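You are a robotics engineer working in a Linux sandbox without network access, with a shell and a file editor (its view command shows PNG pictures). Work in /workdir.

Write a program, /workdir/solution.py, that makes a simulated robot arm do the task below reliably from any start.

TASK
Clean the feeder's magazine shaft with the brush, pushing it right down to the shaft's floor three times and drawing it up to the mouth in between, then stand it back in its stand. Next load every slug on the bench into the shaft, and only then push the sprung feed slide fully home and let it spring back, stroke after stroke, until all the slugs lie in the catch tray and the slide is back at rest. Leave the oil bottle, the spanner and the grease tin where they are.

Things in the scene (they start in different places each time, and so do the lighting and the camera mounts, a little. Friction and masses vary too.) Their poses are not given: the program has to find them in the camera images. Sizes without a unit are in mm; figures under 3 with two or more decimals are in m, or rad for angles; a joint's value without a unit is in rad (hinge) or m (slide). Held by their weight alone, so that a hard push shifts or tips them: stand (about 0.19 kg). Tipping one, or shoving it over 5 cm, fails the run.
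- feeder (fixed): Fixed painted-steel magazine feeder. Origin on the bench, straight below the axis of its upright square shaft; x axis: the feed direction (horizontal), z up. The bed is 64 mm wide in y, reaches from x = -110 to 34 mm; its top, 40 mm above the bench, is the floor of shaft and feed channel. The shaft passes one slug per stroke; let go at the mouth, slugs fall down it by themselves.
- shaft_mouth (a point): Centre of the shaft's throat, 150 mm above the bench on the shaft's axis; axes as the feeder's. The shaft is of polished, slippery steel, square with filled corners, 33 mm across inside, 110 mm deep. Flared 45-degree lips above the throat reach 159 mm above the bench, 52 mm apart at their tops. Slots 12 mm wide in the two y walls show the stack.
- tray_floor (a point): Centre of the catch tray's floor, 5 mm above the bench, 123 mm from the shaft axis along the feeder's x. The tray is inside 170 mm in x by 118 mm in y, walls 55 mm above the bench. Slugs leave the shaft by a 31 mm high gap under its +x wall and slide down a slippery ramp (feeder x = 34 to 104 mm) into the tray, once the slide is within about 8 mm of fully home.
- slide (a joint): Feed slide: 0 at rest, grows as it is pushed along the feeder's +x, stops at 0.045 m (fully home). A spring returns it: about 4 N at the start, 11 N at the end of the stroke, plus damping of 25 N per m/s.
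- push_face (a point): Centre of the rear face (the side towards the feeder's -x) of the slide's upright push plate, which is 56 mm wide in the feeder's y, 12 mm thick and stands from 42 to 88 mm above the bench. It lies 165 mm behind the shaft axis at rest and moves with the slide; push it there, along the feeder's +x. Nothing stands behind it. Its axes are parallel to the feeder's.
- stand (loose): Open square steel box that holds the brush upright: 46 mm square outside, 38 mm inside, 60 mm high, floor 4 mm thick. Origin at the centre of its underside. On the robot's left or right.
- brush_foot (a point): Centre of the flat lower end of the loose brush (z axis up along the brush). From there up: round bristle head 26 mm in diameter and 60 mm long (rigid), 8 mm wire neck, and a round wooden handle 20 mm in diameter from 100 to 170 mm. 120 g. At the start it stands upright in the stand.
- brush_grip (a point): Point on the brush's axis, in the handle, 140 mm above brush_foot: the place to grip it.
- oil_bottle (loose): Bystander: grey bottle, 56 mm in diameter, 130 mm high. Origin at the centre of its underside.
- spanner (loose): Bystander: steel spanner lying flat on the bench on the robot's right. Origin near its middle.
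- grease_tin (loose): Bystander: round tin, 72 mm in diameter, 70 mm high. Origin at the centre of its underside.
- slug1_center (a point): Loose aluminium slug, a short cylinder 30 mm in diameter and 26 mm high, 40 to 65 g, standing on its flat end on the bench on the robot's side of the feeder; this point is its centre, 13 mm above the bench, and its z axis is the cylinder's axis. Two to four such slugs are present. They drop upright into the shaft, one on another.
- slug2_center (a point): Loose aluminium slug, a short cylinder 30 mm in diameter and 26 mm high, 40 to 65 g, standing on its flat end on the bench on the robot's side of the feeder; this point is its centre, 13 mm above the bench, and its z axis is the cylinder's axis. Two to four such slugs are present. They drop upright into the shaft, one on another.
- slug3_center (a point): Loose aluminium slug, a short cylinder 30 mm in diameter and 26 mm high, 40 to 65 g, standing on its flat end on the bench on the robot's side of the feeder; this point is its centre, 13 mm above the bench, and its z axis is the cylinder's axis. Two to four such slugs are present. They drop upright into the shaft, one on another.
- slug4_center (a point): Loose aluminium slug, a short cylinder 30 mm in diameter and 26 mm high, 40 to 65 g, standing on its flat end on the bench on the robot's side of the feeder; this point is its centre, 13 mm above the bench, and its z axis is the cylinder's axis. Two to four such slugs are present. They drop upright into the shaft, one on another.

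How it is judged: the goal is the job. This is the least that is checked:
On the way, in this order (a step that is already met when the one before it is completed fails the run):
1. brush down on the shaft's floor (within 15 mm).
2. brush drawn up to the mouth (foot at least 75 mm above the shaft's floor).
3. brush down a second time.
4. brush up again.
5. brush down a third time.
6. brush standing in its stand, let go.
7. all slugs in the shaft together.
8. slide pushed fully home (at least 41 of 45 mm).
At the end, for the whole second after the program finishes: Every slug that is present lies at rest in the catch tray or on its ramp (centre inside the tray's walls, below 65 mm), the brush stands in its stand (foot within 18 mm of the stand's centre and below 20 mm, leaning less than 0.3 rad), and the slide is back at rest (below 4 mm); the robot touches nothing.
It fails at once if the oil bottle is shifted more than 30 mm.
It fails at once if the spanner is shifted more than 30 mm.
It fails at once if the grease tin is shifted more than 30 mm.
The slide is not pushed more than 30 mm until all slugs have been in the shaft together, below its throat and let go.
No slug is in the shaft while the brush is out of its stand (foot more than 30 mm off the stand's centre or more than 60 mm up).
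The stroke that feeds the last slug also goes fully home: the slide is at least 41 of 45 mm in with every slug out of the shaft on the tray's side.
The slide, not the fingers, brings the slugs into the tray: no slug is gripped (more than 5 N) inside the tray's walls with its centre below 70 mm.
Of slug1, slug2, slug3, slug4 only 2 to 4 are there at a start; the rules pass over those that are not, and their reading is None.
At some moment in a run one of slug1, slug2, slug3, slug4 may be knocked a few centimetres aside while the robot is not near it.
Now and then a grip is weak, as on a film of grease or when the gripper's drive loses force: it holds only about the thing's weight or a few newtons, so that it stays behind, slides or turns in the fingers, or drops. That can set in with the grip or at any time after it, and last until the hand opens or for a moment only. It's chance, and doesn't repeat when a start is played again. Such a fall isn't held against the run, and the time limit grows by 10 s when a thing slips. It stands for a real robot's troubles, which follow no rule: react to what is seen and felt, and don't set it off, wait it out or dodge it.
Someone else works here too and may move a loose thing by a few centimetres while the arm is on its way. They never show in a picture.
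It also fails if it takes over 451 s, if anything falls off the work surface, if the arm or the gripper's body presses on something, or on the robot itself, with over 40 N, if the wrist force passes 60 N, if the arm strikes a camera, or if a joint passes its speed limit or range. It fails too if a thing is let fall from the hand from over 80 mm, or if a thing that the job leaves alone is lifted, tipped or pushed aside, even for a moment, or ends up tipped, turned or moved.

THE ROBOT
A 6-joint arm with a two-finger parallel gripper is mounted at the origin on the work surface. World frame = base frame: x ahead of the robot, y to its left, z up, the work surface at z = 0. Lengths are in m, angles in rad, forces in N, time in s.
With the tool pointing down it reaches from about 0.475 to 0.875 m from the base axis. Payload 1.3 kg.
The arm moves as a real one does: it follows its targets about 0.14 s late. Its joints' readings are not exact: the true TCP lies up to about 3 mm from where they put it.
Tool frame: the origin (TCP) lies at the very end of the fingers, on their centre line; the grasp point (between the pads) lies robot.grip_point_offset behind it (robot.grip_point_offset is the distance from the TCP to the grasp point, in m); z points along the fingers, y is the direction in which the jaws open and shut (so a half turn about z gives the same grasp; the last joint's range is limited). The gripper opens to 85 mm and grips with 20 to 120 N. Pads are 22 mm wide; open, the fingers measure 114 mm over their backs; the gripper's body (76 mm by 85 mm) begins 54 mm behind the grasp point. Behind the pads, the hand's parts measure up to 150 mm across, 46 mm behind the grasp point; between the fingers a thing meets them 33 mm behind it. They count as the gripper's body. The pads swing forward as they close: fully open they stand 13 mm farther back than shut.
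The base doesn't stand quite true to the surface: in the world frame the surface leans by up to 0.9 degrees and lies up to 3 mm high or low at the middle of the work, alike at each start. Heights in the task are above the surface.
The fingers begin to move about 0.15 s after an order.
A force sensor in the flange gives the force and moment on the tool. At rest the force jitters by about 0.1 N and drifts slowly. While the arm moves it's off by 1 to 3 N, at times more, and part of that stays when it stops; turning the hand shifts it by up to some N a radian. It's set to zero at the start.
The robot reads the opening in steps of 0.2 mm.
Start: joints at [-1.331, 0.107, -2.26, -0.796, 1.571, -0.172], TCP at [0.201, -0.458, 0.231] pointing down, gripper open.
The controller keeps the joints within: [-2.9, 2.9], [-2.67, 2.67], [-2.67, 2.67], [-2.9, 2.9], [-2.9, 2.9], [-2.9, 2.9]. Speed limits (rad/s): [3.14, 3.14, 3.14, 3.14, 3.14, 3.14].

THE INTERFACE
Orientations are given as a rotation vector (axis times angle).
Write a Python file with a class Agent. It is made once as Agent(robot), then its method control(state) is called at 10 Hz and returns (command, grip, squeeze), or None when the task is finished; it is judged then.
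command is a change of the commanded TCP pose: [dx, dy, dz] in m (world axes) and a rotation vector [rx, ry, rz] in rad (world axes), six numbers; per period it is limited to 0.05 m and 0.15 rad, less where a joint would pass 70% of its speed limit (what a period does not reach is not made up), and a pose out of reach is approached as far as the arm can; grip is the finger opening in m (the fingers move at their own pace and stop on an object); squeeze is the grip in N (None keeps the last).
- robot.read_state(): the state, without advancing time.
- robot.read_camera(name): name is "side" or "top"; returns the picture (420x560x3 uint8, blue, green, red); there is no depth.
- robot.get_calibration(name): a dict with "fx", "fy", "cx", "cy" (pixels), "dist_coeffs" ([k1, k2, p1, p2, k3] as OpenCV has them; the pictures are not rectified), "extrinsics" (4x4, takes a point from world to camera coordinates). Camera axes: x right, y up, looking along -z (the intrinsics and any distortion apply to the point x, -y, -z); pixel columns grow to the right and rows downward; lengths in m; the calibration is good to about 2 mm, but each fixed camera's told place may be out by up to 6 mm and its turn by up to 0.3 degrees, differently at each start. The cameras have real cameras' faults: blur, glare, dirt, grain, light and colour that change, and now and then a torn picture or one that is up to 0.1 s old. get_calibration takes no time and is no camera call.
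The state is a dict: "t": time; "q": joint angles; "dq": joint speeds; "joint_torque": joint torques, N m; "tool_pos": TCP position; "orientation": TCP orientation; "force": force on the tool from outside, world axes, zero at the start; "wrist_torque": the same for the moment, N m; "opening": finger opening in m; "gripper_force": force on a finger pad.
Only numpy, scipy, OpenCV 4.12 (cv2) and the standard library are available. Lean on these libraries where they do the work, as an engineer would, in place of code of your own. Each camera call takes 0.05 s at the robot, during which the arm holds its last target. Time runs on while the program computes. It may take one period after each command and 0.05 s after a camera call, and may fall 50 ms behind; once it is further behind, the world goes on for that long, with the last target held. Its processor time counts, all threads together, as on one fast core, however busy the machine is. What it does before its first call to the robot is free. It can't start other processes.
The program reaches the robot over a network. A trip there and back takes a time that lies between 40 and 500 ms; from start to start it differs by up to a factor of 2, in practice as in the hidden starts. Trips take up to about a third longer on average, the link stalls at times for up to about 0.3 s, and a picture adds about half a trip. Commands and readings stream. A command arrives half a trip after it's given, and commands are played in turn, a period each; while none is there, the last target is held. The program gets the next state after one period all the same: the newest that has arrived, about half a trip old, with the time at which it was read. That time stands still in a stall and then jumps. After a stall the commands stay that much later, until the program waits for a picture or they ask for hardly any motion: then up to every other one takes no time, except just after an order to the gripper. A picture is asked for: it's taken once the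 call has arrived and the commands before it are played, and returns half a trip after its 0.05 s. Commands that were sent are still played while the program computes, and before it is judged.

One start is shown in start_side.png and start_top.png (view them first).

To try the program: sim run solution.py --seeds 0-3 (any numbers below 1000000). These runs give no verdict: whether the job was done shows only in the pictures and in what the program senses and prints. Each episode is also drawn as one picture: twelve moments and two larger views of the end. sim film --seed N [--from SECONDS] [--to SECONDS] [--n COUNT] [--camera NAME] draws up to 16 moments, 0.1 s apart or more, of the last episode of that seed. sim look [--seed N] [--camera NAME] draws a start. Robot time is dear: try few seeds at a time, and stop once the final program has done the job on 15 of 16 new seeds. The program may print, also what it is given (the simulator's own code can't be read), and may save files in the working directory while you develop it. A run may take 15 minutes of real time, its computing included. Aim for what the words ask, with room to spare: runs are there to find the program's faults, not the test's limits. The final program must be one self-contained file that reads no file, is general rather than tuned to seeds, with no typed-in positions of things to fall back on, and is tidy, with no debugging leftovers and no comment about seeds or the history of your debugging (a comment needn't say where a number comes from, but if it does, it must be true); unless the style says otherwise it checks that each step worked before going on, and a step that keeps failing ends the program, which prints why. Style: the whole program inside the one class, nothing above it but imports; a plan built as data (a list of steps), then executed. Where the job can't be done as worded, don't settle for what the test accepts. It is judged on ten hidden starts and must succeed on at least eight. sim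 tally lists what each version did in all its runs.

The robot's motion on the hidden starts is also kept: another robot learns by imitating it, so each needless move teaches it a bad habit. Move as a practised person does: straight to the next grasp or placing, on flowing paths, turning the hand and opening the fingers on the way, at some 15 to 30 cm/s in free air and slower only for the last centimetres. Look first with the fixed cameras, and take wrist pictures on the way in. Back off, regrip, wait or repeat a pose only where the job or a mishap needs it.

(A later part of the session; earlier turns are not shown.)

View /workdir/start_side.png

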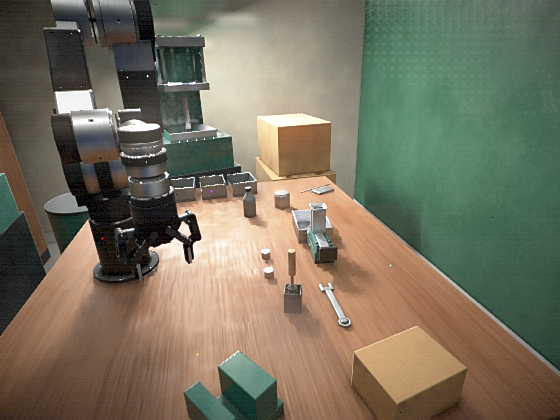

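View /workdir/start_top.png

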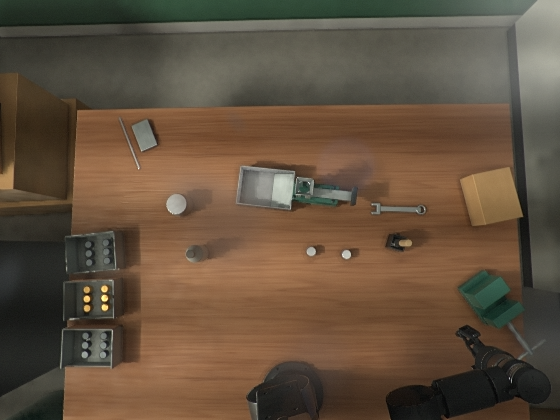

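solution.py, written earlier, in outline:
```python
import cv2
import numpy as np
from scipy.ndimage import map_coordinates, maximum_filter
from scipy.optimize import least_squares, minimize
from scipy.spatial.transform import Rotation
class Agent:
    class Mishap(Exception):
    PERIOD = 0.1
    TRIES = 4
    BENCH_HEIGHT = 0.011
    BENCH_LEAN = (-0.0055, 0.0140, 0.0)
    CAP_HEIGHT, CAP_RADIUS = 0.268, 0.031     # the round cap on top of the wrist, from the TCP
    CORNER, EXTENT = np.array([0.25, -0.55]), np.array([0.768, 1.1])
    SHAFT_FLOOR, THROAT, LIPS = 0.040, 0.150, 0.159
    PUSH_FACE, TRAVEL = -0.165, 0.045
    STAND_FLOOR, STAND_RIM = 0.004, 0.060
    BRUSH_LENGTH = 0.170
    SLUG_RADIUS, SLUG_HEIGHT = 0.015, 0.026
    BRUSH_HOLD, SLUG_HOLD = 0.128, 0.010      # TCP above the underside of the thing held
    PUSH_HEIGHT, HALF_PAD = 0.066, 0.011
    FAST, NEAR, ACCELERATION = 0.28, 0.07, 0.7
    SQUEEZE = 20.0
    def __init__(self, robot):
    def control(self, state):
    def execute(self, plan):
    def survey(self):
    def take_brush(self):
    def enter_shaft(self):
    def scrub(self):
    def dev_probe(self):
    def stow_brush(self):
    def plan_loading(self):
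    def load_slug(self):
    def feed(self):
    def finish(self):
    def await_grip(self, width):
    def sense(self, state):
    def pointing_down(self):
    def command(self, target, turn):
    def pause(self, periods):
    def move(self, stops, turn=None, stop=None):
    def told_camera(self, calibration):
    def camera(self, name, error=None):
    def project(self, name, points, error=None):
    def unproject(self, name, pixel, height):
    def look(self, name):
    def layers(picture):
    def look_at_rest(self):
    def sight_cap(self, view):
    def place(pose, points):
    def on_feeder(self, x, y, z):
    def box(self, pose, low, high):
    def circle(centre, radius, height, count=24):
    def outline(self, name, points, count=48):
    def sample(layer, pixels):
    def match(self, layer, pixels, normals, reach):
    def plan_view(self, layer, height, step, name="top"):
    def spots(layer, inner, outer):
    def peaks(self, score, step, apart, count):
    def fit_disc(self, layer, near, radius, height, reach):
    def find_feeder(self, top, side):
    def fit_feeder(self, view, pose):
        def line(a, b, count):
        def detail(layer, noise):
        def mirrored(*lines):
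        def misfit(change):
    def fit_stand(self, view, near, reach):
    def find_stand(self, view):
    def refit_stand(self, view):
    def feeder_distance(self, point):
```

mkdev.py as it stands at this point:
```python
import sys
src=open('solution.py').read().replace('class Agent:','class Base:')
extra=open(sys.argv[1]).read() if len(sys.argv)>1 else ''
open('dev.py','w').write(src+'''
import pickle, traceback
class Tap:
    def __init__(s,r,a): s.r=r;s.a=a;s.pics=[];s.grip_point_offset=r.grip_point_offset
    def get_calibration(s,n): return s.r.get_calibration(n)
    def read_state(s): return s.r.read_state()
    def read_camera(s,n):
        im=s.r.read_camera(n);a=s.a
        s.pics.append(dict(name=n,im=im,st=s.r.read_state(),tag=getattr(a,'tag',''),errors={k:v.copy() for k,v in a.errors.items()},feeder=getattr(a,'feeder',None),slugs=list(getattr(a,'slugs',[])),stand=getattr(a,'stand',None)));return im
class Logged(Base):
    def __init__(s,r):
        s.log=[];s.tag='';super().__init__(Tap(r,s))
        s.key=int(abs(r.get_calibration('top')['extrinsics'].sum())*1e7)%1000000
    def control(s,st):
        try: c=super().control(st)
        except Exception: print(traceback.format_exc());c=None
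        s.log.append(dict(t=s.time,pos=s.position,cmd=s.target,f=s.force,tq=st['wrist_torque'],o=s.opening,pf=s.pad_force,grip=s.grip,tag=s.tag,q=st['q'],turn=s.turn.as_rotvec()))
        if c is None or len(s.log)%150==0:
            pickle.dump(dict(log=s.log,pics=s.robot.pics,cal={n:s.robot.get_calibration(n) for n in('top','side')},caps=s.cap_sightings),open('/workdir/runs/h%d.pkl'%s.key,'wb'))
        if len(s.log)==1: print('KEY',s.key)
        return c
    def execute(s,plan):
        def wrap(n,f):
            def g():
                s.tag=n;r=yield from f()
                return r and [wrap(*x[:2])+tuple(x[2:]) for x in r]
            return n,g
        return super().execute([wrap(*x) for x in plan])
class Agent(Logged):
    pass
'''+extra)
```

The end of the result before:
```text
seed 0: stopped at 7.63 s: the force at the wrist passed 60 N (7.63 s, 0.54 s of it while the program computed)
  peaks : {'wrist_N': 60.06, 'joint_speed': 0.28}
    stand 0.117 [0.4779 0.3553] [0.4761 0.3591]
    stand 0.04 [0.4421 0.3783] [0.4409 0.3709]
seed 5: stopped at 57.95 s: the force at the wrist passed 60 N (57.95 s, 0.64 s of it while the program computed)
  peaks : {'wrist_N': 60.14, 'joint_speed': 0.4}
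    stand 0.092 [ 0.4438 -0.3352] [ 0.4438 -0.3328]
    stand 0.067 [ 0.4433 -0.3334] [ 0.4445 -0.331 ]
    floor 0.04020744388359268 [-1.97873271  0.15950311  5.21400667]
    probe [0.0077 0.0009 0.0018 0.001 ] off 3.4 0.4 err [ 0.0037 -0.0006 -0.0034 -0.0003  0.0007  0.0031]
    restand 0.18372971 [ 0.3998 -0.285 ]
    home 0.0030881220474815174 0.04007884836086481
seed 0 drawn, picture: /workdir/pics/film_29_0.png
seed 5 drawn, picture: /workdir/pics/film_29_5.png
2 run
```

```bash
cd /workdir; cat > show.py <<'E'
import pickle,sys,numpy as np,cv2
np.set_printoptions(linewidth=200,suppress=True,precision=1)
d=pickle.load(open(f'runs/r{sys.argv[1]}.pkl','rb'))
if sys.argv[2]=='log':
    a,b=map(float,sys.argv[3:5]);k=int(sys.argv[5]) if len(sys.argv)>5 else 1
    for l in [l for l in d['log'] if a<=l['t']<=b][::k]: print('%.2f'%l['t'],l['tag'][:8],l['cmd']*1e3,l['pos']*1e3,l['f'],l['tq']*10,'%.1f %.1f'%(l['o']*1e3,l['pf']))
else:
    a,b=(map(float,sys.argv[3:5]) if len(sys.argv)>3 else (0,999))
    o=[]
    for p in d['pics']:
        if not a<=p['st']['t']<=b or sys.argv[2] not in('pics',p['name']): continue
        im=cv2.resize(p['im'][120:320,120:460] if p['name']=='top' else p['im'][125:335,150:420],(540,400) if p['name']=='side' else (540,318),interpolation=cv2.INTER_CUBIC)
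        im=np.pad(im,((0,400-len(im)),(0,0),(0,0)));cv2.putText(im,'%.1f %s'%(p['st']['t'],p['tag'][:16]),(4,18),0,.6,(0,255,255),2);o.append(im)
    o=o[:20]
    while len(o)%4:o.append(0*o[0])
    cv2.imwrite('z.png',np.vstack([np.hstack(o[i:i+4]) for i in range(0,len(o),4)]))
E
sed -i 's/len(s.log)%150==0/len(s.log)%20==0/' mkdev.py; python3 show.py 5 pics;  python3 show.py 5 log 5 34 3
```

View /workdir/z.png

View /workdir/pics/film_29_0.png

```text
5.06 take the [ 444.5 -331.   132. ] [ 446.5 -330.9  167. ] [2.2 1.2 0.5] [ 0.6 -1.6 -0.3] 70.0 0.0
5.36 take the [ 444.5 -331.   132. ] [ 446.2 -330.2  135.6] [ 2.3  0.9 -0.8] [ 0.3 -1.7 -0.5] 70.0 0.0
6.27 put the  [ 445.  -331.1  145.6] [ 445.  -331.1  132.2] [2.8 0.1 0.7] [-0.  -2.5 -0.4] 19.4 23.8
6.57 put the  [ 445.1 -331.   213.2] [ 444.9 -331.   132.2] [2.8 0.2 0.3] [-0.1 -2.4 -0.4] 19.4 23.8
6.86 put the  [ 472.6 -302.2  275.4] [ 443.1 -329.6  143.5] [ 2.4  1.4 -4.1] [ 0.5 -1.1 -0.2] 19.4 23.7
7.16 put the  [ 527.6 -244.6  295.5] [ 444.4 -330.6  209.2] [ 0.1 -0.5 -1. ] [-0.4 -0.8 -0.5] 19.4 23.7
7.46 put the  [ 582.9 -186.6  313.9] [ 470.7 -304.5  273.8] [ 2.3 -2.  -0.1] [-0.1 -0.7 -0.3] 19.4 23.7
7.76 put the  [ 630.7 -121.4  326.2] [ 523.6 -247.6  295.6] [ 2.3  0.7 -1.7] [ 0.2 -1.2 -0.4] 19.4 23.7
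8.07 put the  [653.6 -43.2 320.9] [ 580.3 -188.3  314. ] [ 3.1 -0.4 -1.1] [ 0.3 -1.3 -0.4] 19.4 23.7
8.37 put the  [655.2  22.8 306.1] [ 627.8 -123.3  325.5] [ 3.3 -0.6 -1.1] [-0.2 -1.7 -0.6] 19.4 23.7
8.64 put the  [655.2  35.8 303. ] [649.7 -52.  320.6] [ 3.1  1.  -1. ] [ 0.2 -1.9 -0.6] 19.4 23.7
10.18 put the  [654.5  35.4 300. ] [655.1  35.9 302.9] [ 2.6 -0.1 -0.7] [ 1.  -1.5 -0.6] 19.4 23.7
10.49 put the  [651.8  35.6 286. ] [655.1  35.9 302.9] [ 2.1 -0.1 -0.8] [ 0.3 -1.7 -0.5] 19.4 23.7
10.78 put the  [651.8  35.6 282.3] [655.   36.  300.3] [ 2.9  0.2 -0.2] [ 0.5 -1.7 -0.4] 19.4 23.7
11.09 put the  [651.8  35.6 278.7] [651.7  36.3 285.8] [ 2.5  0.4 -1.1] [ 0.6 -1.6 -0.3] 19.4 23.7
11.38 put the  [651.8  35.6 275.2] [652.   36.3 282.6] [ 2.4  0.6 -1.1] [ 0.4 -1.5 -0.3] 19.4 23.7
11.67 put the  [651.8  35.6 271.7] [651.9  36.3 279. ] [ 2.4  0.6 -0.4] [ 0.6 -1.6 -0.3] 19.4 23.7
11.98 scrub th [651.8  35.6 258.2] [651.9  36.3 275.3] [ 2.   0.3 -0.8] [ 0.7 -1.5 -0.3] 19.4 23.7
12.29 scrub th [651.8  35.6 215.3] [651.8  36.3 271.7] [ 1.8  0.2 -0.7] [ 0.5 -1.4 -0.4] 19.4 23.7
12.57 scrub th [651.8  35.6 177.2] [652.7  36.4 261.4] [ 2.1  0.  -0.3] [ 0.5 -1.4 -0.4] 19.4 23.7
12.88 scrub th [651.8  35.6 174. ] [651.8  36.2 217.2] [ 2.2  0.5 -1.6] [ 0.7 -1.6 -0.3] 19.4 23.7
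13.19 scrub th [651.8  35.6 174. ] [651.1  36.1 176.9] [ 2.9  0.5 -2.3] [ 0.2 -5.2 -0.3] 19.4 24.2
13.48 scrub th [651.8  35.6 173. ] [652.2  36.1 174.5] [ 1.9  0.1 -1.4] [ 0.2 -1.2 -0.5] 19.4 23.7
13.78 scrub th [651.8  35.6 171.5] [652.   36.2 174.3] [ 2.   0.1 -1.1] [ 0.3 -1.3 -0.4] 19.4 23.7
14.09 scrub th [651.8  35.6 170. ] [651.9  36.2 173.2] [ 1.8 -0.3 -1. ] [ 0.4 -1.4 -0.5] 19.4 23.7
14.38 scrub th [651.8  35.6 168.5] [651.9  36.2 171.5] [ 2.3  0.2 -1.2] [ 0.5 -1.4 -0.4] 19.4 23.7
14.68 scrub th [651.8  35.6 167. ] [651.9  36.2 170. ] [ 1.9  0.2 -0.7] [ 0.5 -1.4 -0.3] 19.4 23.7
14.99 scrub th [651.8  35.6 165.5] [651.9  36.2 168.5] [ 1.9  0.4 -0.5] [ 0.5 -1.4 -0.2] 19.4 23.7
15.26 scrub th [651.8  35.6 167.8] [652.6  36.1 168.2] [0.4 0.3 3.6] [ 0.7  1.9 -0.2] 19.4 23.7
15.58 scrub th [651.8  35.6 206.5] [653.6  36.  168.2] [-0.4  0.4  9.4] [ 0.9  6.1 -0.4] 19.4 23.9
15.88 scrub th [651.8  35.6 249.9] [654.1  35.9 168.1] [0.6 0.5 9.6] [ 1.   3.  -0.3] 19.4 23.9
16.18 scrub th [651.8  35.6 263. ] [651.3  36.1 188.9] [ 3.  -0.1 -2.1] [ 0.3 -3.7 -0.4] 19.4 23.7
16.49 scrub th [651.8  35.6 263. ] [651.2  35.9 233.7] [ 3.1  0.9 -1.2] [ 0.7 -3.3 -0.4] 19.4 23.6
16.77 scrub th [652.   35.6 263. ] [651.9  35.5 261.6] [ 1.4 -0.1 -0.7] [-0.  -1.3 -0.6] 19.4 23.4
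17.08 scrub th [652.6  35.6 263. ] [651.5  36.  261.8] [ 1.9 -0.2 -1.1] [ 0.1 -1.5 -0.4] 19.4 23.4
17.38 scrub th [653.5  35.6 263. ] [652.   36.2 262.8] [ 1.8  0.3 -1.1] [ 0.3 -1.1 -0.3] 19.4 23.4
17.68 scrub th [654.4  35.6 263. ] [652.7  36.2 263.7] [ 1.5  0.1 -1.9] [ 0.4 -1.  -0.3] 19.4 23.4
17.99 scrub th [655.3  35.6 263. ] [653.5  36.2 263.2] [ 2.2  0.3 -1.8] [ 0.4 -1.3 -0.3] 19.4 23.4
18.28 scrub th [656.2  35.6 263. ] [654.4  36.2 263. ] [ 1.8  0.1 -1.7] [ 0.2 -1.1 -0.4] 19.4 23.4
18.58 scrub th [657.1  35.6 263. ] [655.3  36.1 263. ] [ 1.9  0.  -1.4] [ 0.4 -1.2 -0.3] 19.4 23.4
18.87 scrub th [658.   35.6 263. ] [656.1  36.1 263. ] [ 1.8  0.1 -1.3] [ 0.4 -1.2 -0.2] 19.4 23.4
19.18 scrub th [658.9  35.6 263. ] [657.1  36.1 263. ] [ 1.3  0.6 -1. ] [ 0.6 -1.1 -0.2] 19.4 23.4
19.48 scrub th [659.8  35.6 263. ] [658.   36.1 263. ] [ 1.9  0.3 -0.8] [ 0.5 -1.3 -0.3] 19.4 23.4
19.78 scrub th [660.5  35.6 263. ] [658.8  36.1 262.9] [ 1.8  0.1 -0.9] [ 0.7  0.  -0.3] 19.4 23.3
20.09 scrub th [658.9  35.6 263. ] [659.5  36.2 262.6] [-0.3 -0.1 -0.6] [ 0.8  5.  -0.4] 19.4 23.0
20.37 scrub th [651.8  35.6 263. ] [660.1  36.2 262.5] [-2.   0.3 -0.2] [ 1.  10.  -0.6] 19.4 22.9
20.69 scrub th [651.8  35.6 263. ] [659.4  36.2 262.4] [ 1.2 -0.6 -1.9] [ 0.7  1.6 -0.5] 19.4 23.1
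20.99 scrub th [651.8  35.6 263. ] [652.7  36.7 263.4] [ 2.2 -0.3 -0.7] [ 0.3 -1.4 -0.4] 19.4 23.3
21.29 scrub th [651.4  35.6 263. ] [652.   36.3 263.1] [ 2.9 -0.2 -0.9] [ 0.3 -1.9 -0.5] 19.4 23.3
21.59 scrub th [650.5  35.6 263. ] [651.9  36.1 262.9] [ 2.7 -0.1 -1. ] [ 0.4 -1.9 -0.5] 19.4 23.3
21.88 scrub th [649.6  35.6 263. ] [651.5  36.1 263. ] [ 2.7  0.3 -1.1] [ 0.5 -1.7 -0.5] 19.4 23.3
22.18 scrub th [651.8  35.6 263. ] [650.8  36.1 263.2] [ 3.9  0.3 -1.2] [ 0.4 -4.8 -0.3] 19.4 23.6
22.48 scrub th [651.8  35.6 263. ] [650.   36.1 263.4] [ 5.1  0.3 -1.3] [ 0.6 -9.6 -0.3] 19.4 24.6
22.78 scrub th [651.8  35.6 263. ] [651.1  36.  263.4] [ 2.4  0.4 -0.8] [ 0.7 -2.  -0.3] 19.4 23.4
23.08 scrub th [651.8  36.1 263. ] [651.7  36.  263. ] [ 2.4  0.2 -1.3] [ 0.5 -1.4 -0.3] 19.4 23.4
23.38 scrub th [651.8  37.  263. ] [651.9  36.  263. ] [ 2.   0.2 -1.2] [ 0.5 -1.4 -0.4] 19.4 23.4
23.68 scrub th [651.8  37.9 263. ] [651.9  36.2 263. ] [ 1.7  0.1 -1.2] [ 0.4 -1.3 -0.3] 19.4 23.4
23.99 scrub th [651.8  37.  263. ] [651.9  37.4 263. ] [ 2.2 -0.3 -1.3] [ 0.1 -1.3 -0.4] 19.4 23.4
24.28 scrub th [651.8  35.6 263. ] [651.9  38.3 263. ] [ 2.  -0.3 -1.1] [-0.  -1.3 -0.6] 19.4 23.4
24.58 scrub th [651.8  35.6 263. ] [651.9  38.6 263. ] [ 1.7 -0.2 -1.5] [ 0.3 -1.1 -0.5] 19.4 23.4
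24.89 scrub th [651.8  35.3 263. ] [652.   36.4 263. ] [ 2.3  0.2 -1. ] [ 0.3 -1.4 -0.5] 19.4 23.4
25.19 scrub th [651.8  34.6 263. ] [652.   36.2 263. ] [ 2.2  0.1 -1.1] [ 0.3 -1.4 -0.3] 19.4 23.4
25.48 scrub th [651.8  33.7 263. ] [652.   35.9 262.9] [ 2.3  0.1 -1. ] [ 0.3 -1.3 -0.4] 19.4 23.4
25.78 scrub th [651.8  32.8 263. ] [651.8  35.2 262.6] [ 2.3  0.4 -1.2] [ 1.1 -1.8 -0.4] 19.4 23.4
26.07 scrub th [651.8  33.9 263. ] [651.9  34.6 262.9] [ 2.3  1.2 -1. ] [ 2.4 -3.1 -0.3] 19.4 23.5
26.38 scrub th [651.8  35.6 251. ] [651.9  33.8 263. ] [ 3.3  1.5 -1.4] [ 4.1 -4.5 -0.2] 19.4 23.6
26.68 scrub th [651.8  35.6 209.7] [652.   33.5 263.1] [ 3.2  1.6 -1.2] [ 4.1 -5.5 -0.3] 19.4 23.7
26.98 scrub th [651.8  35.6 173.2] [652.7  35.4 254.8] [2.3 0.  0.1] [ 0.4 -1.6 -0.4] 19.4 23.4
27.27 scrub th [651.8  35.6 181.3] [651.7  35.7 212.8] [ 2.1  1.2 -0.9] [ 0.7 -1.7 -0.4] 19.4 23.4
27.57 scrub th [651.8  35.6 230.6] [651.3  36.  175. ] [ 3.8  0.1 -1.2] [ 0.6 -6.1 -0.3] 19.4 23.9
27.87 scrub th [651.8  35.6 270.4] [650.9  36.1 177. ] [ 4.2  0.2 -3.7] [-0.2 -8.8 -0.3] 19.4 24.7
28.19 scrub th [651.8  35.6 260.9] [651.8  35.8 229.1] [ 1.6  1.5 -0.7] [ 0.3 -1.3 -0.4] 19.4 23.4
28.49 scrub th [651.8  35.6 207.9] [652.4  35.7 270.6] [ 1.7  0.9 -1. ] [ 0.4 -1.3 -0.3] 19.4 23.4
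28.78 scrub th [651.8  35.6 174.6] [653.   36.  263.8] [ 0.2 -0.1  0.6] [ 0.3 -1.4 -0.4] 19.4 23.4
29.08 scrub th [651.8  35.6 168.2] [651.7  36.4 210.9] [ 1.6 -0.3 -3.7] [ 0.4 -1.5 -0.4] 19.4 23.4
29.39 scrub th [651.8  35.6 193.8] [651.7  36.6 174.8] [ 2.3 -0.3 -1.2] [ 0.1 -4.4 -0.3] 19.4 23.4
29.69 scrub th [651.8  35.6 247.6] [651.8  36.4 168.8] [ 1.4 -0.  -1.1] [ 0.3 -1.3 -0.2] 19.4 23.1
29.97 scrub th [651.8  35.6 273.2] [651.4  36.1 188.4] [ 4.8 -0.  -2.8] [ 0.1 -6.1 -0.2] 19.4 23.6
30.29 scrub th [651.8  35.6 245.4] [651.9  35.8 245.6] [ 2.2  0.7 -0.4] [ 0.5 -1.2 -0.4] 19.4 23.1
30.58 scrub th [651.8  35.6 190.8] [652.2  35.6 272.7] [ 2.5  0.6 -0.7] [ 0.5 -1.3 -0.4] 19.4 23.1
30.88 scrub th [651.8  35.6 170.8] [652.2  36.  248.1] [1.7 0.3 0.4] [ 0.3 -1.4 -0.4] 19.4 23.1
31.19 stand th [651.8  35.6 171.6] [653.3  36.3 194.6] [ 3.1 -0.6 10.3] [ 1.7  5.7 -0.5] 19.4 23.6
31.49 stand th [651.8  35.6 220.8] [652.   36.4 171.6] [ 4.  -0.  -1.3] [ 0.1 -6.7 -0.3] 19.4 23.1
31.78 stand th [651.8  35.6 286.1] [651.1  36.4 170.1] [ 6.6 -0.9 -3.8] [ -0.7 -17.2   0.1] 19.4 24.4
32.09 stand th [640.6  21.8 332.7] [651.1  36.6 217.2] [ 2.5  0.8 -3. ] [ 2.9 -6.2 -0.4] 19.4 23.0
32.38 stand th [594.3 -34.9 325.1] [651.5  36.  279.7] [ 5.4  1.2 -2.2] [ 0.8 -5.9 -0.4] 19.4 22.9
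32.69 stand th [542.3 -98.7 313.5] [641.   23.1 331.8] [2.5 1.2 0.1] [ 1.5 -2.3 -0.3] 19.4 22.9
32.99 stand th [ 492.6 -159.7  302.3] [595.7 -31.5 326.1] [ 2.4  1.4 -0.7] [ 0.8 -1.4 -0.2] 19.4 22.9
33.29 stand th [ 473.3 -183.4  298. ] [543.8 -95.3 315.3] [ 2.6 -0.2 -0.1] [ 0.6 -1.7 -0.2] 19.4 22.9
33.58 stand th [ 473.3 -183.4  298. ] [ 495.7 -154.3  304.8] [ 1.6 -0.7 -0.8] [ 0.  -1.1 -0.3] 19.4 22.9
```

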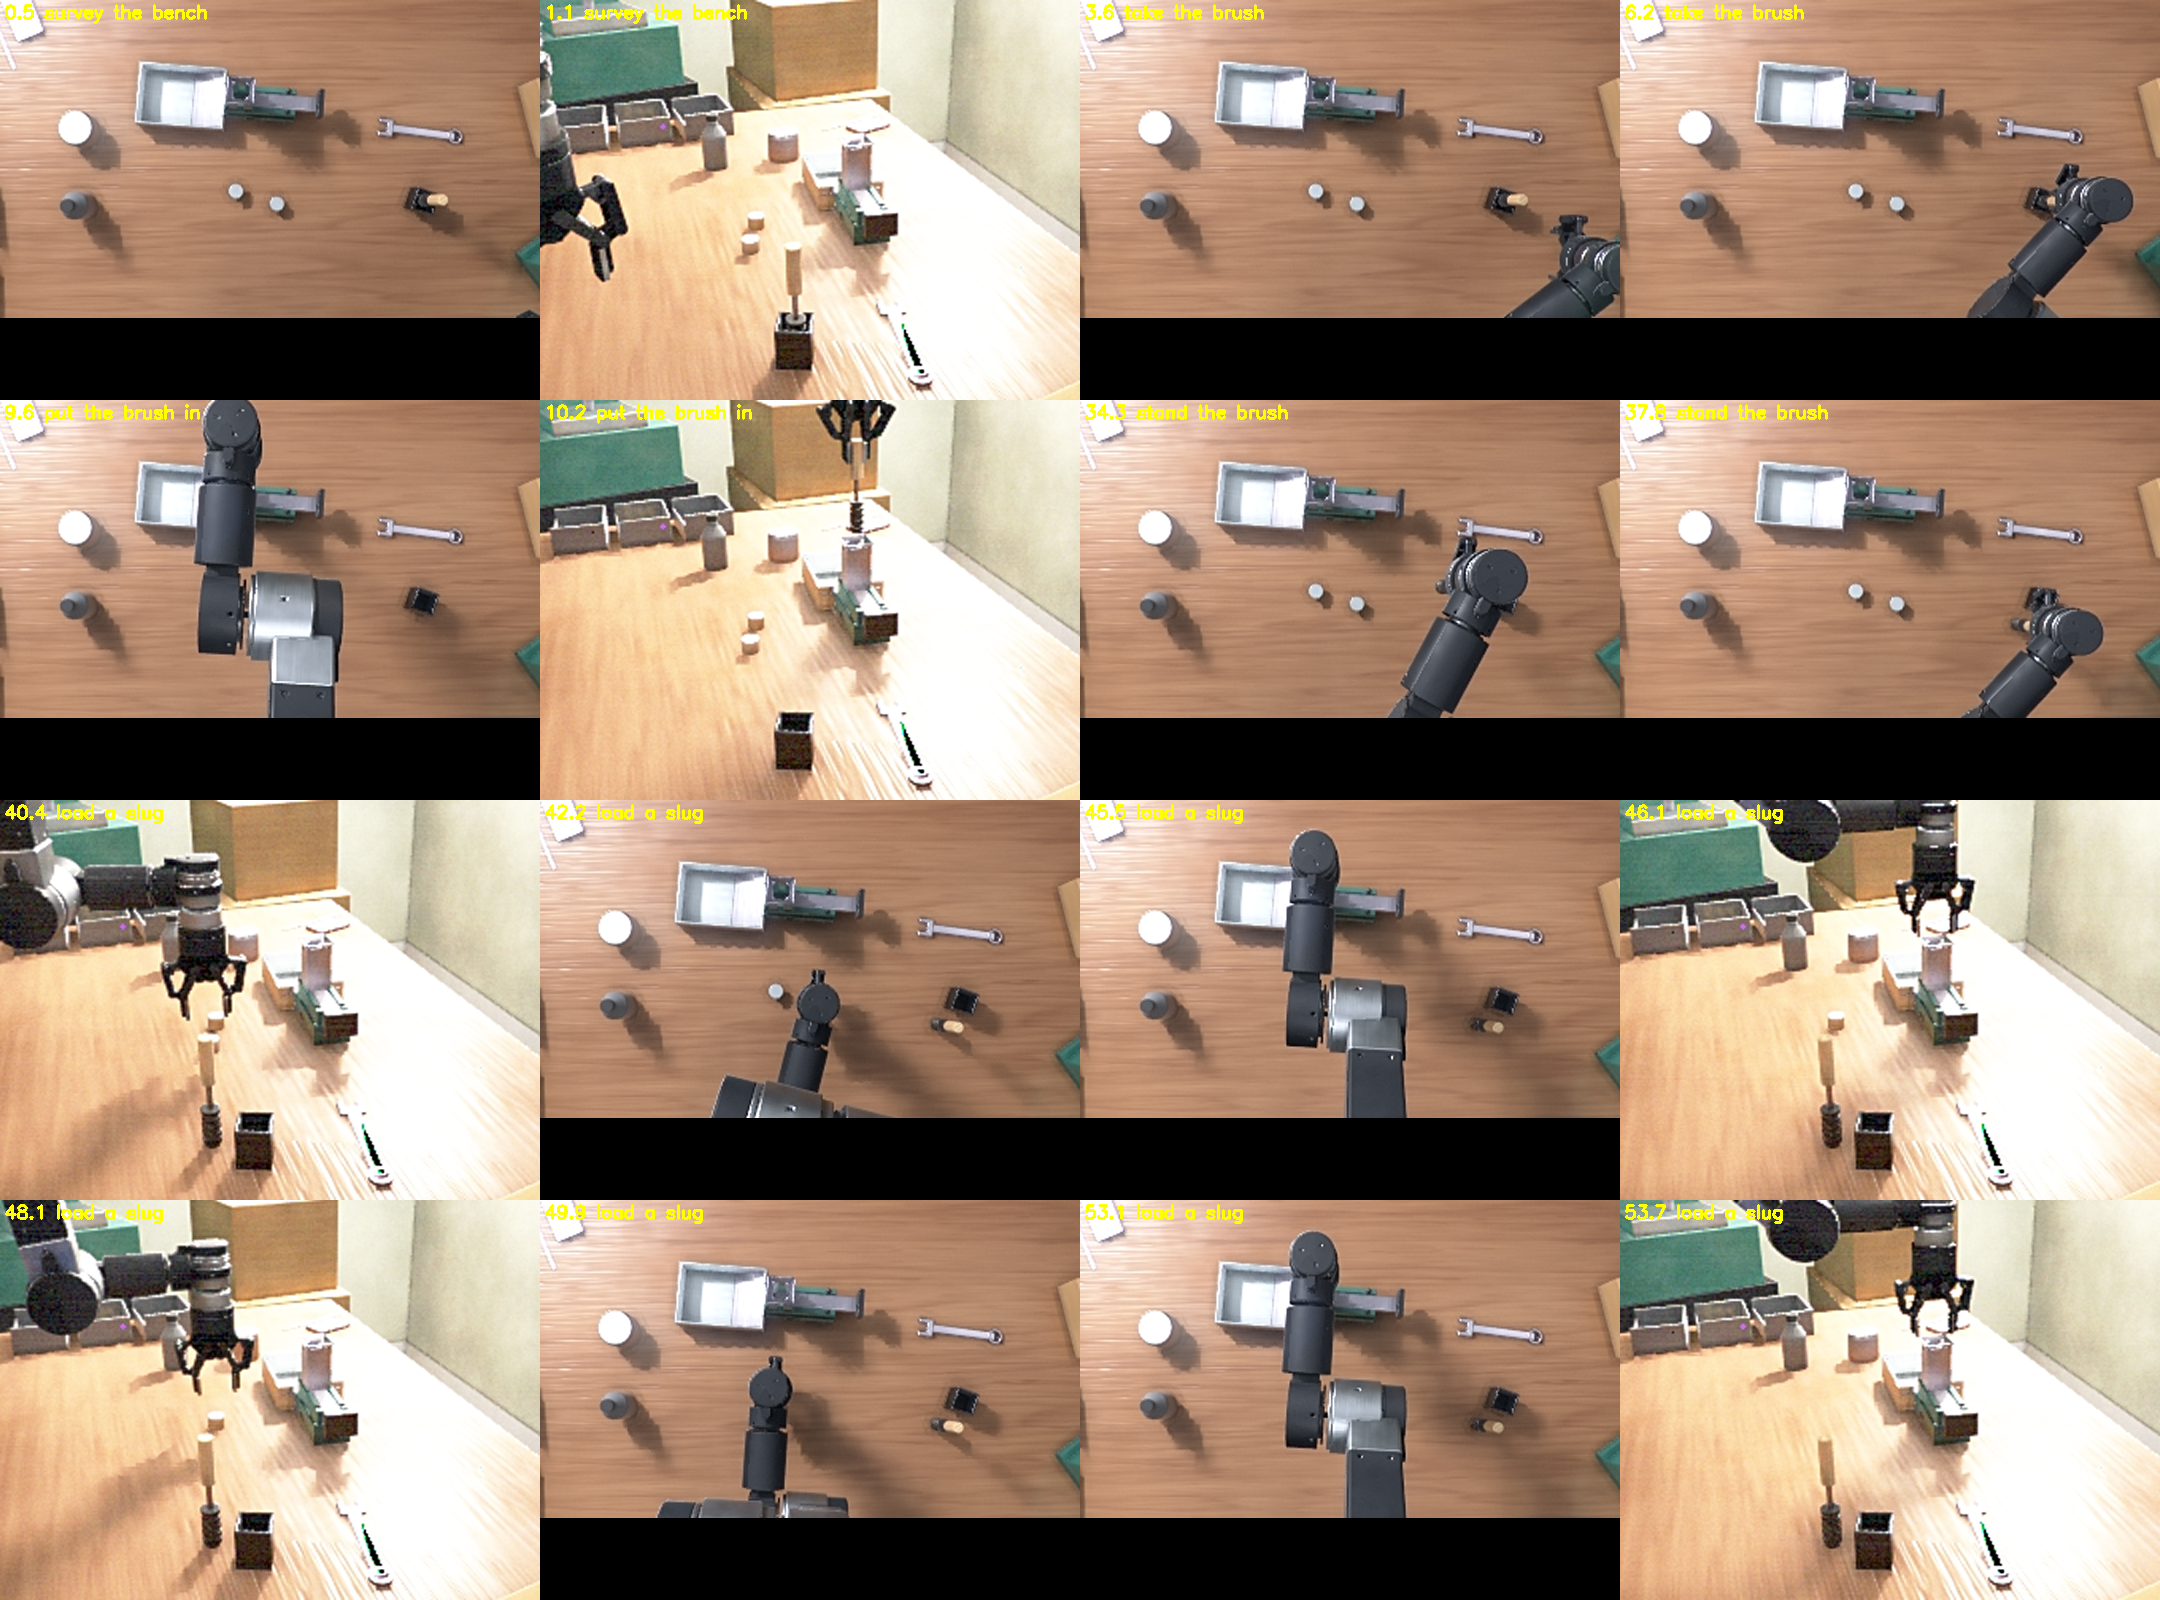

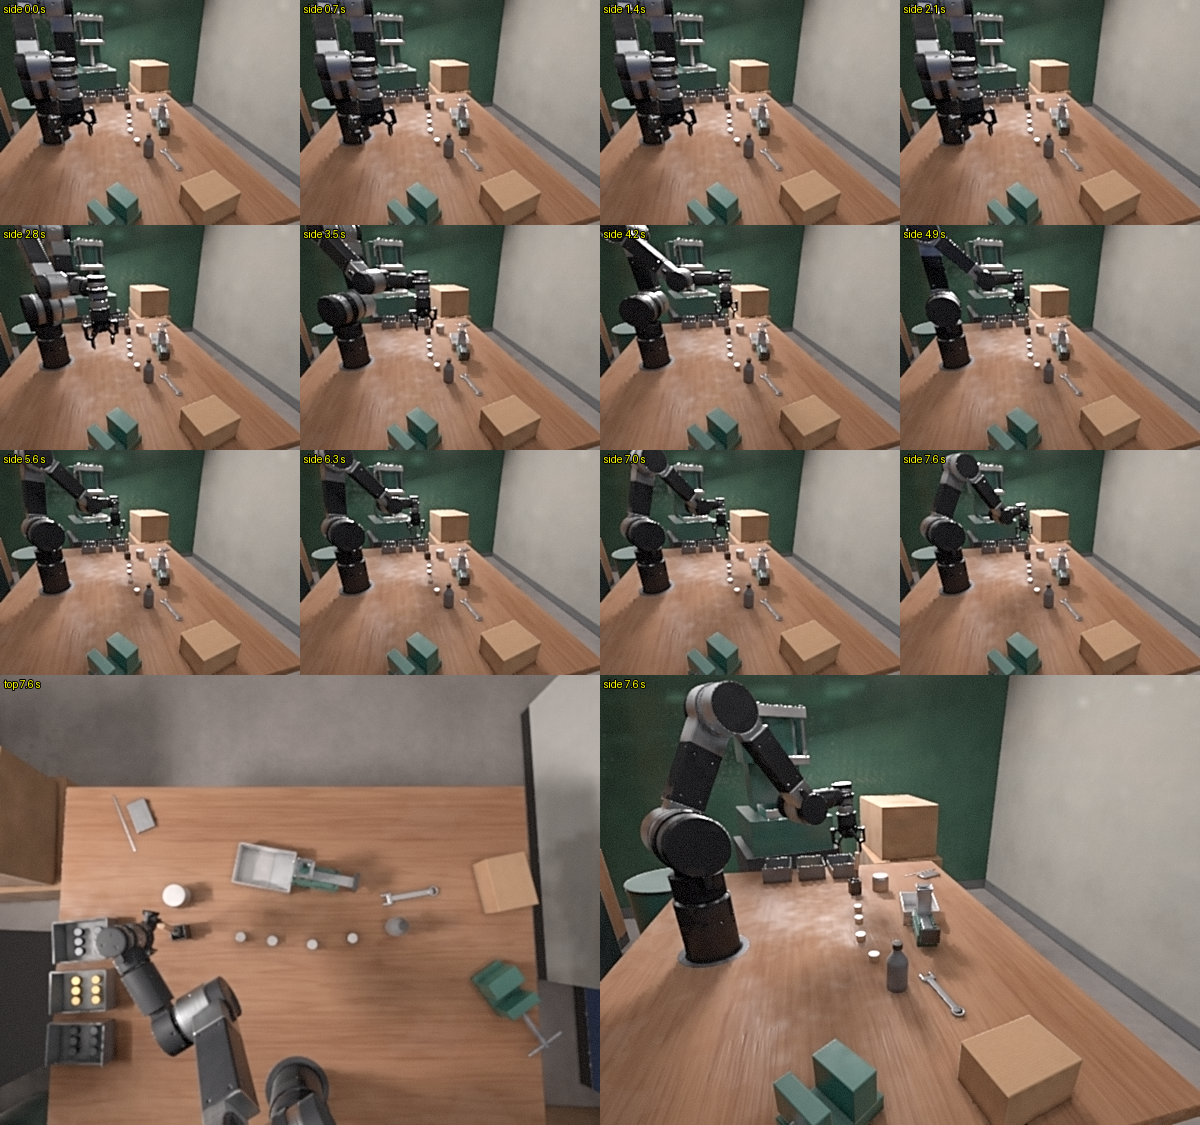

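```bash
cd /workdir; python3 show.py 5 log 54.5 60; python3 show.py 5 log 36 37.9; cat > cap.py <<'E'
import pickle,glob,numpy as np,cv2,sys
from solution import Agent,least_squares,minimize
class R:
    def __init__(s,c):s.c=c
    def get_calibration(s,n):return s.c[n]
np.set_printoptions(precision=4,suppress=True,linewidth=200)
sets=[]
L,pics,cal=pickle.load(open('exp1.pkl','rb'));sets.append((cal,[(t,st) for t,_,st in pics[:5]]))
for f in glob.glob('runs/r*.pkl'):
    d=pickle.load(open(f,'rb'));sets.append((d['cal'],[(p['im'],p['st']) for p in d['pics'][1:] if p['name']=='top' and abs(p['st']['dq']).max()<.02]))
obs=[]
for cal,ps in sets:
    a=Agent(R(cal));o=[]
    for im,st in ps:
        a.sense(st);v=a.layers(im);best=[]
        cap=a.position+a.turn.apply([0,0,-a.CAP_HEIGHT]);centre=a.project('top',cap)
        for r in np.arange(.028,.034,.00025):
            pixels,normals=a.outline('top',a.circle(cap,r,cap[2],72),72)
            down, back = (a.project("top", cap * scale) - centre for scale in ([1, 1, 0.8], [0.9, 0.9, 1]))
            free = (normals @ down < 1.0) & (normals @ back < 0.35 * np.linalg.norm(back))
            sh,rise=a.match(v['light'],pixels[free],normals[free],6);best.append((rise,r,*sh))
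        b=max(best);print(a.position,free.sum(),np.array(b));o.append((a.position,a.turn,centre+b[2:]))
    obs.append((a,o));print()
def res(x):
    r=[]
    for i,(a,o) in enumerate(obs):
        e=x[1+6*i:7+6*i];r+=list(e)
        for p,t,u in o: r+=list((a.project('top',p+t.apply([0,0,-x[0]]),e*np.repeat([.003,.002],3))-u)/.3)
    return r
f=least_squares(res,np.r_[.268,np.zeros(6*len(obs))],loss='soft_l1');print(f.x[0],f.x[1:].reshape(-1,6),np.round(f.fun*.3,2))
E
python3 cap.py
```

```text
54.50 feed a s [646.8 -21.3 195. ] [649.6  20.8 181.7] [ 3.1  1.  -0.1] [ 0.5 -1.3 -0.2] 56.1 0.0
54.60 feed a s [645.  -42.7 191.1] [650.4  12.8 192.9] [ 2.6 -0.5 -0.9] [-0.  -1.3 -0.3] 56.1 0.0
54.70 feed a s [642.8 -68.4 186.5] [650.1   8.  198.7] [ 1.4 -0.3 -0. ] [ 0.2 -0.9 -0.1] 56.1 0.0
54.81 feed a s [640.5 -94.2 181.8] [649.2   5.9 199.6] [ 2.   1.3 -0.1] [ 0.8 -1.1 -0.2] 56.1 0.0
54.84 feed a s [ 638.4 -119.7  175.2] [649.1   5.1 199.5] [ 2.   1.3 -0.1] [ 1.  -1.4 -0.2] 54.5 0.0
55.00 feed a s [ 636.6 -139.6  162.4] [648.4  -6.6 198.5] [3.1 0.9 1.9] [ 1.4 -1.6 -0.2] 31.5 0.0
55.10 feed a s [ 635.6 -151.7  143.8] [647.1 -22.1 195.7] [1.3 1.7 1.1] [ 1.  -1.3 -0.1] 16.5 0.0
36.06 stand th [ 399.8 -285.   163.3] [ 399.1 -286.4  190.3] [ 2.5  0.6 -1.2] [ 0.6 -1.7 -0.3] 19.4 22.9
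36.16 stand th [ 399.8 -285.   153.4] [ 399.5 -286.7  188.1] [ 2.5  0.7 -0.9] [ 0.6 -1.6 -0.3] 19.4 22.9
36.26 stand th [ 399.8 -285.   143.7] [ 399.5 -286.3  185. ] [ 2.3  0.6 -0.4] [ 0.8 -1.5 -0.2] 19.4 22.9
36.36 stand th [ 399.8 -285.   138.8] [ 399.6 -285.9  181.8] [ 2.   0.2 -0.4] [ 0.5 -1.6 -0.4] 19.4 22.9
36.46 stand th [ 399.8 -285.   135.8] [ 399.8 -285.9  178.5] [ 2.4  0.1 -0.6] [ 0.6 -1.7 -0.4] 19.4 22.9
36.57 stand th [ 399.8 -285.   133.5] [ 400.2 -286.1  172.8] [1.8 0.3 0.1] [ 0.3 -1.6 -0.4] 19.4 22.9
36.65 stand th [ 399.8 -285.   133.5] [ 400.1 -285.9  165.1] [ 1.7 -0.3 -0.9] [ 0.7 -1.6 -0.3] 19.4 22.9
36.77 stand th [ 399.8 -285.   133.5] [ 399.9 -285.5  153.2] [ 1.7 -0.2 -1.3] [ 0.5 -1.3 -0.4] 19.4 22.9
36.87 stand th [ 399.8 -285.   133.5] [ 399.6 -285.1  143.7] [ 1.8  0.3 -1.7] [ 0.4 -1.2 -0.3] 19.4 22.9
36.94 stand th [ 399.8 -285.   133.5] [ 399.5 -284.9  139.1] [ 2.3 -0.3 -1.2] [ 0.4 -1.5 -0.4] 19.4 22.9
37.06 stand th [ 399.8 -285.   133.5] [ 399.9 -285.2  135.8] [ 2.   0.4 -1.2] [ 0.4 -1.5 -0.3] 19.4 22.9
37.77 load a s [ 399.7 -285.5  136.4] [ 399.7 -285.5  133.2] [2.  0.1 0.1] [ 0.5 -1.4 -0.4] 56.1 0.0
[ 0.4775 -0.3059  0.2685] 29 [0.6519 0.0318 0.25   3.5   ]
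[ 0.4785 -0.3055  0.1985] 30 [0.6372 0.0318 0.08   3.25  ]
[ 0.4806 -0.175   0.0595] 28 [ 0.5373  0.034  -1.75    2.42  ]
[ 0.6481 -0.0327  0.2223] 39 [ 0.6736  0.032  -1.08    2.    ]
[ 0.6389 -0.232   0.0663] 34 [ 0.5279  0.032  -0.58    2.08  ]

[ 0.3544 -0.3697  0.2193] 29 [0.1101 0.0338 3.83   4.92  ]
[ 0.445  -0.3311  0.1322] 30 [0.5876 0.0312 2.16   1.41  ]
[0.6551 0.0354 0.303 ] 37 [ 0.5952  0.0305  2.5    -1.34  ]
[ 0.4735 -0.1824  0.2985] 28 [0.6318 0.0318 1.83   0.92  ]
[ 0.3997 -0.2855  0.1332] 28 [0.5889 0.0303 2.33   1.33  ]
[ 0.443  -0.0344  0.0101] 44 [0.3367 0.0305 1.59   0.58  ]
[0.6531 0.0355 0.1639] 39 [ 0.5536  0.0312  1.84   -0.5   ]
[0.4694 0.048  0.0101] 44 [0.4707 0.034  1.92   1.41  ]
[0.6517 0.0363 0.1639] 39 [ 0.5319  0.0305  1.83   -0.83  ]

0.2764786320374062 [[-0.5575  1.7433 -0.1221 -0.3075 -1.0809  0.7877]
 [ 0.736   0.0189  0.0619 -0.6139  0.8756  3.2466]] [-0.17  0.52 -0.04 -0.09 -0.32  0.24 -0.05 -0.07 -0.13 -0.11  0.93  0.19 -0.17  0.04  0.13 -0.06  0.22  0.01  0.02 -0.18  0.26  0.97 -0.44 -2.74  0.74  0.   -0.36  0.37  1.16  0.01  0.26  0.17 -0.19
 -0.02  0.04 -0.05 -0.74 -1.15  0.04  0.28]
```

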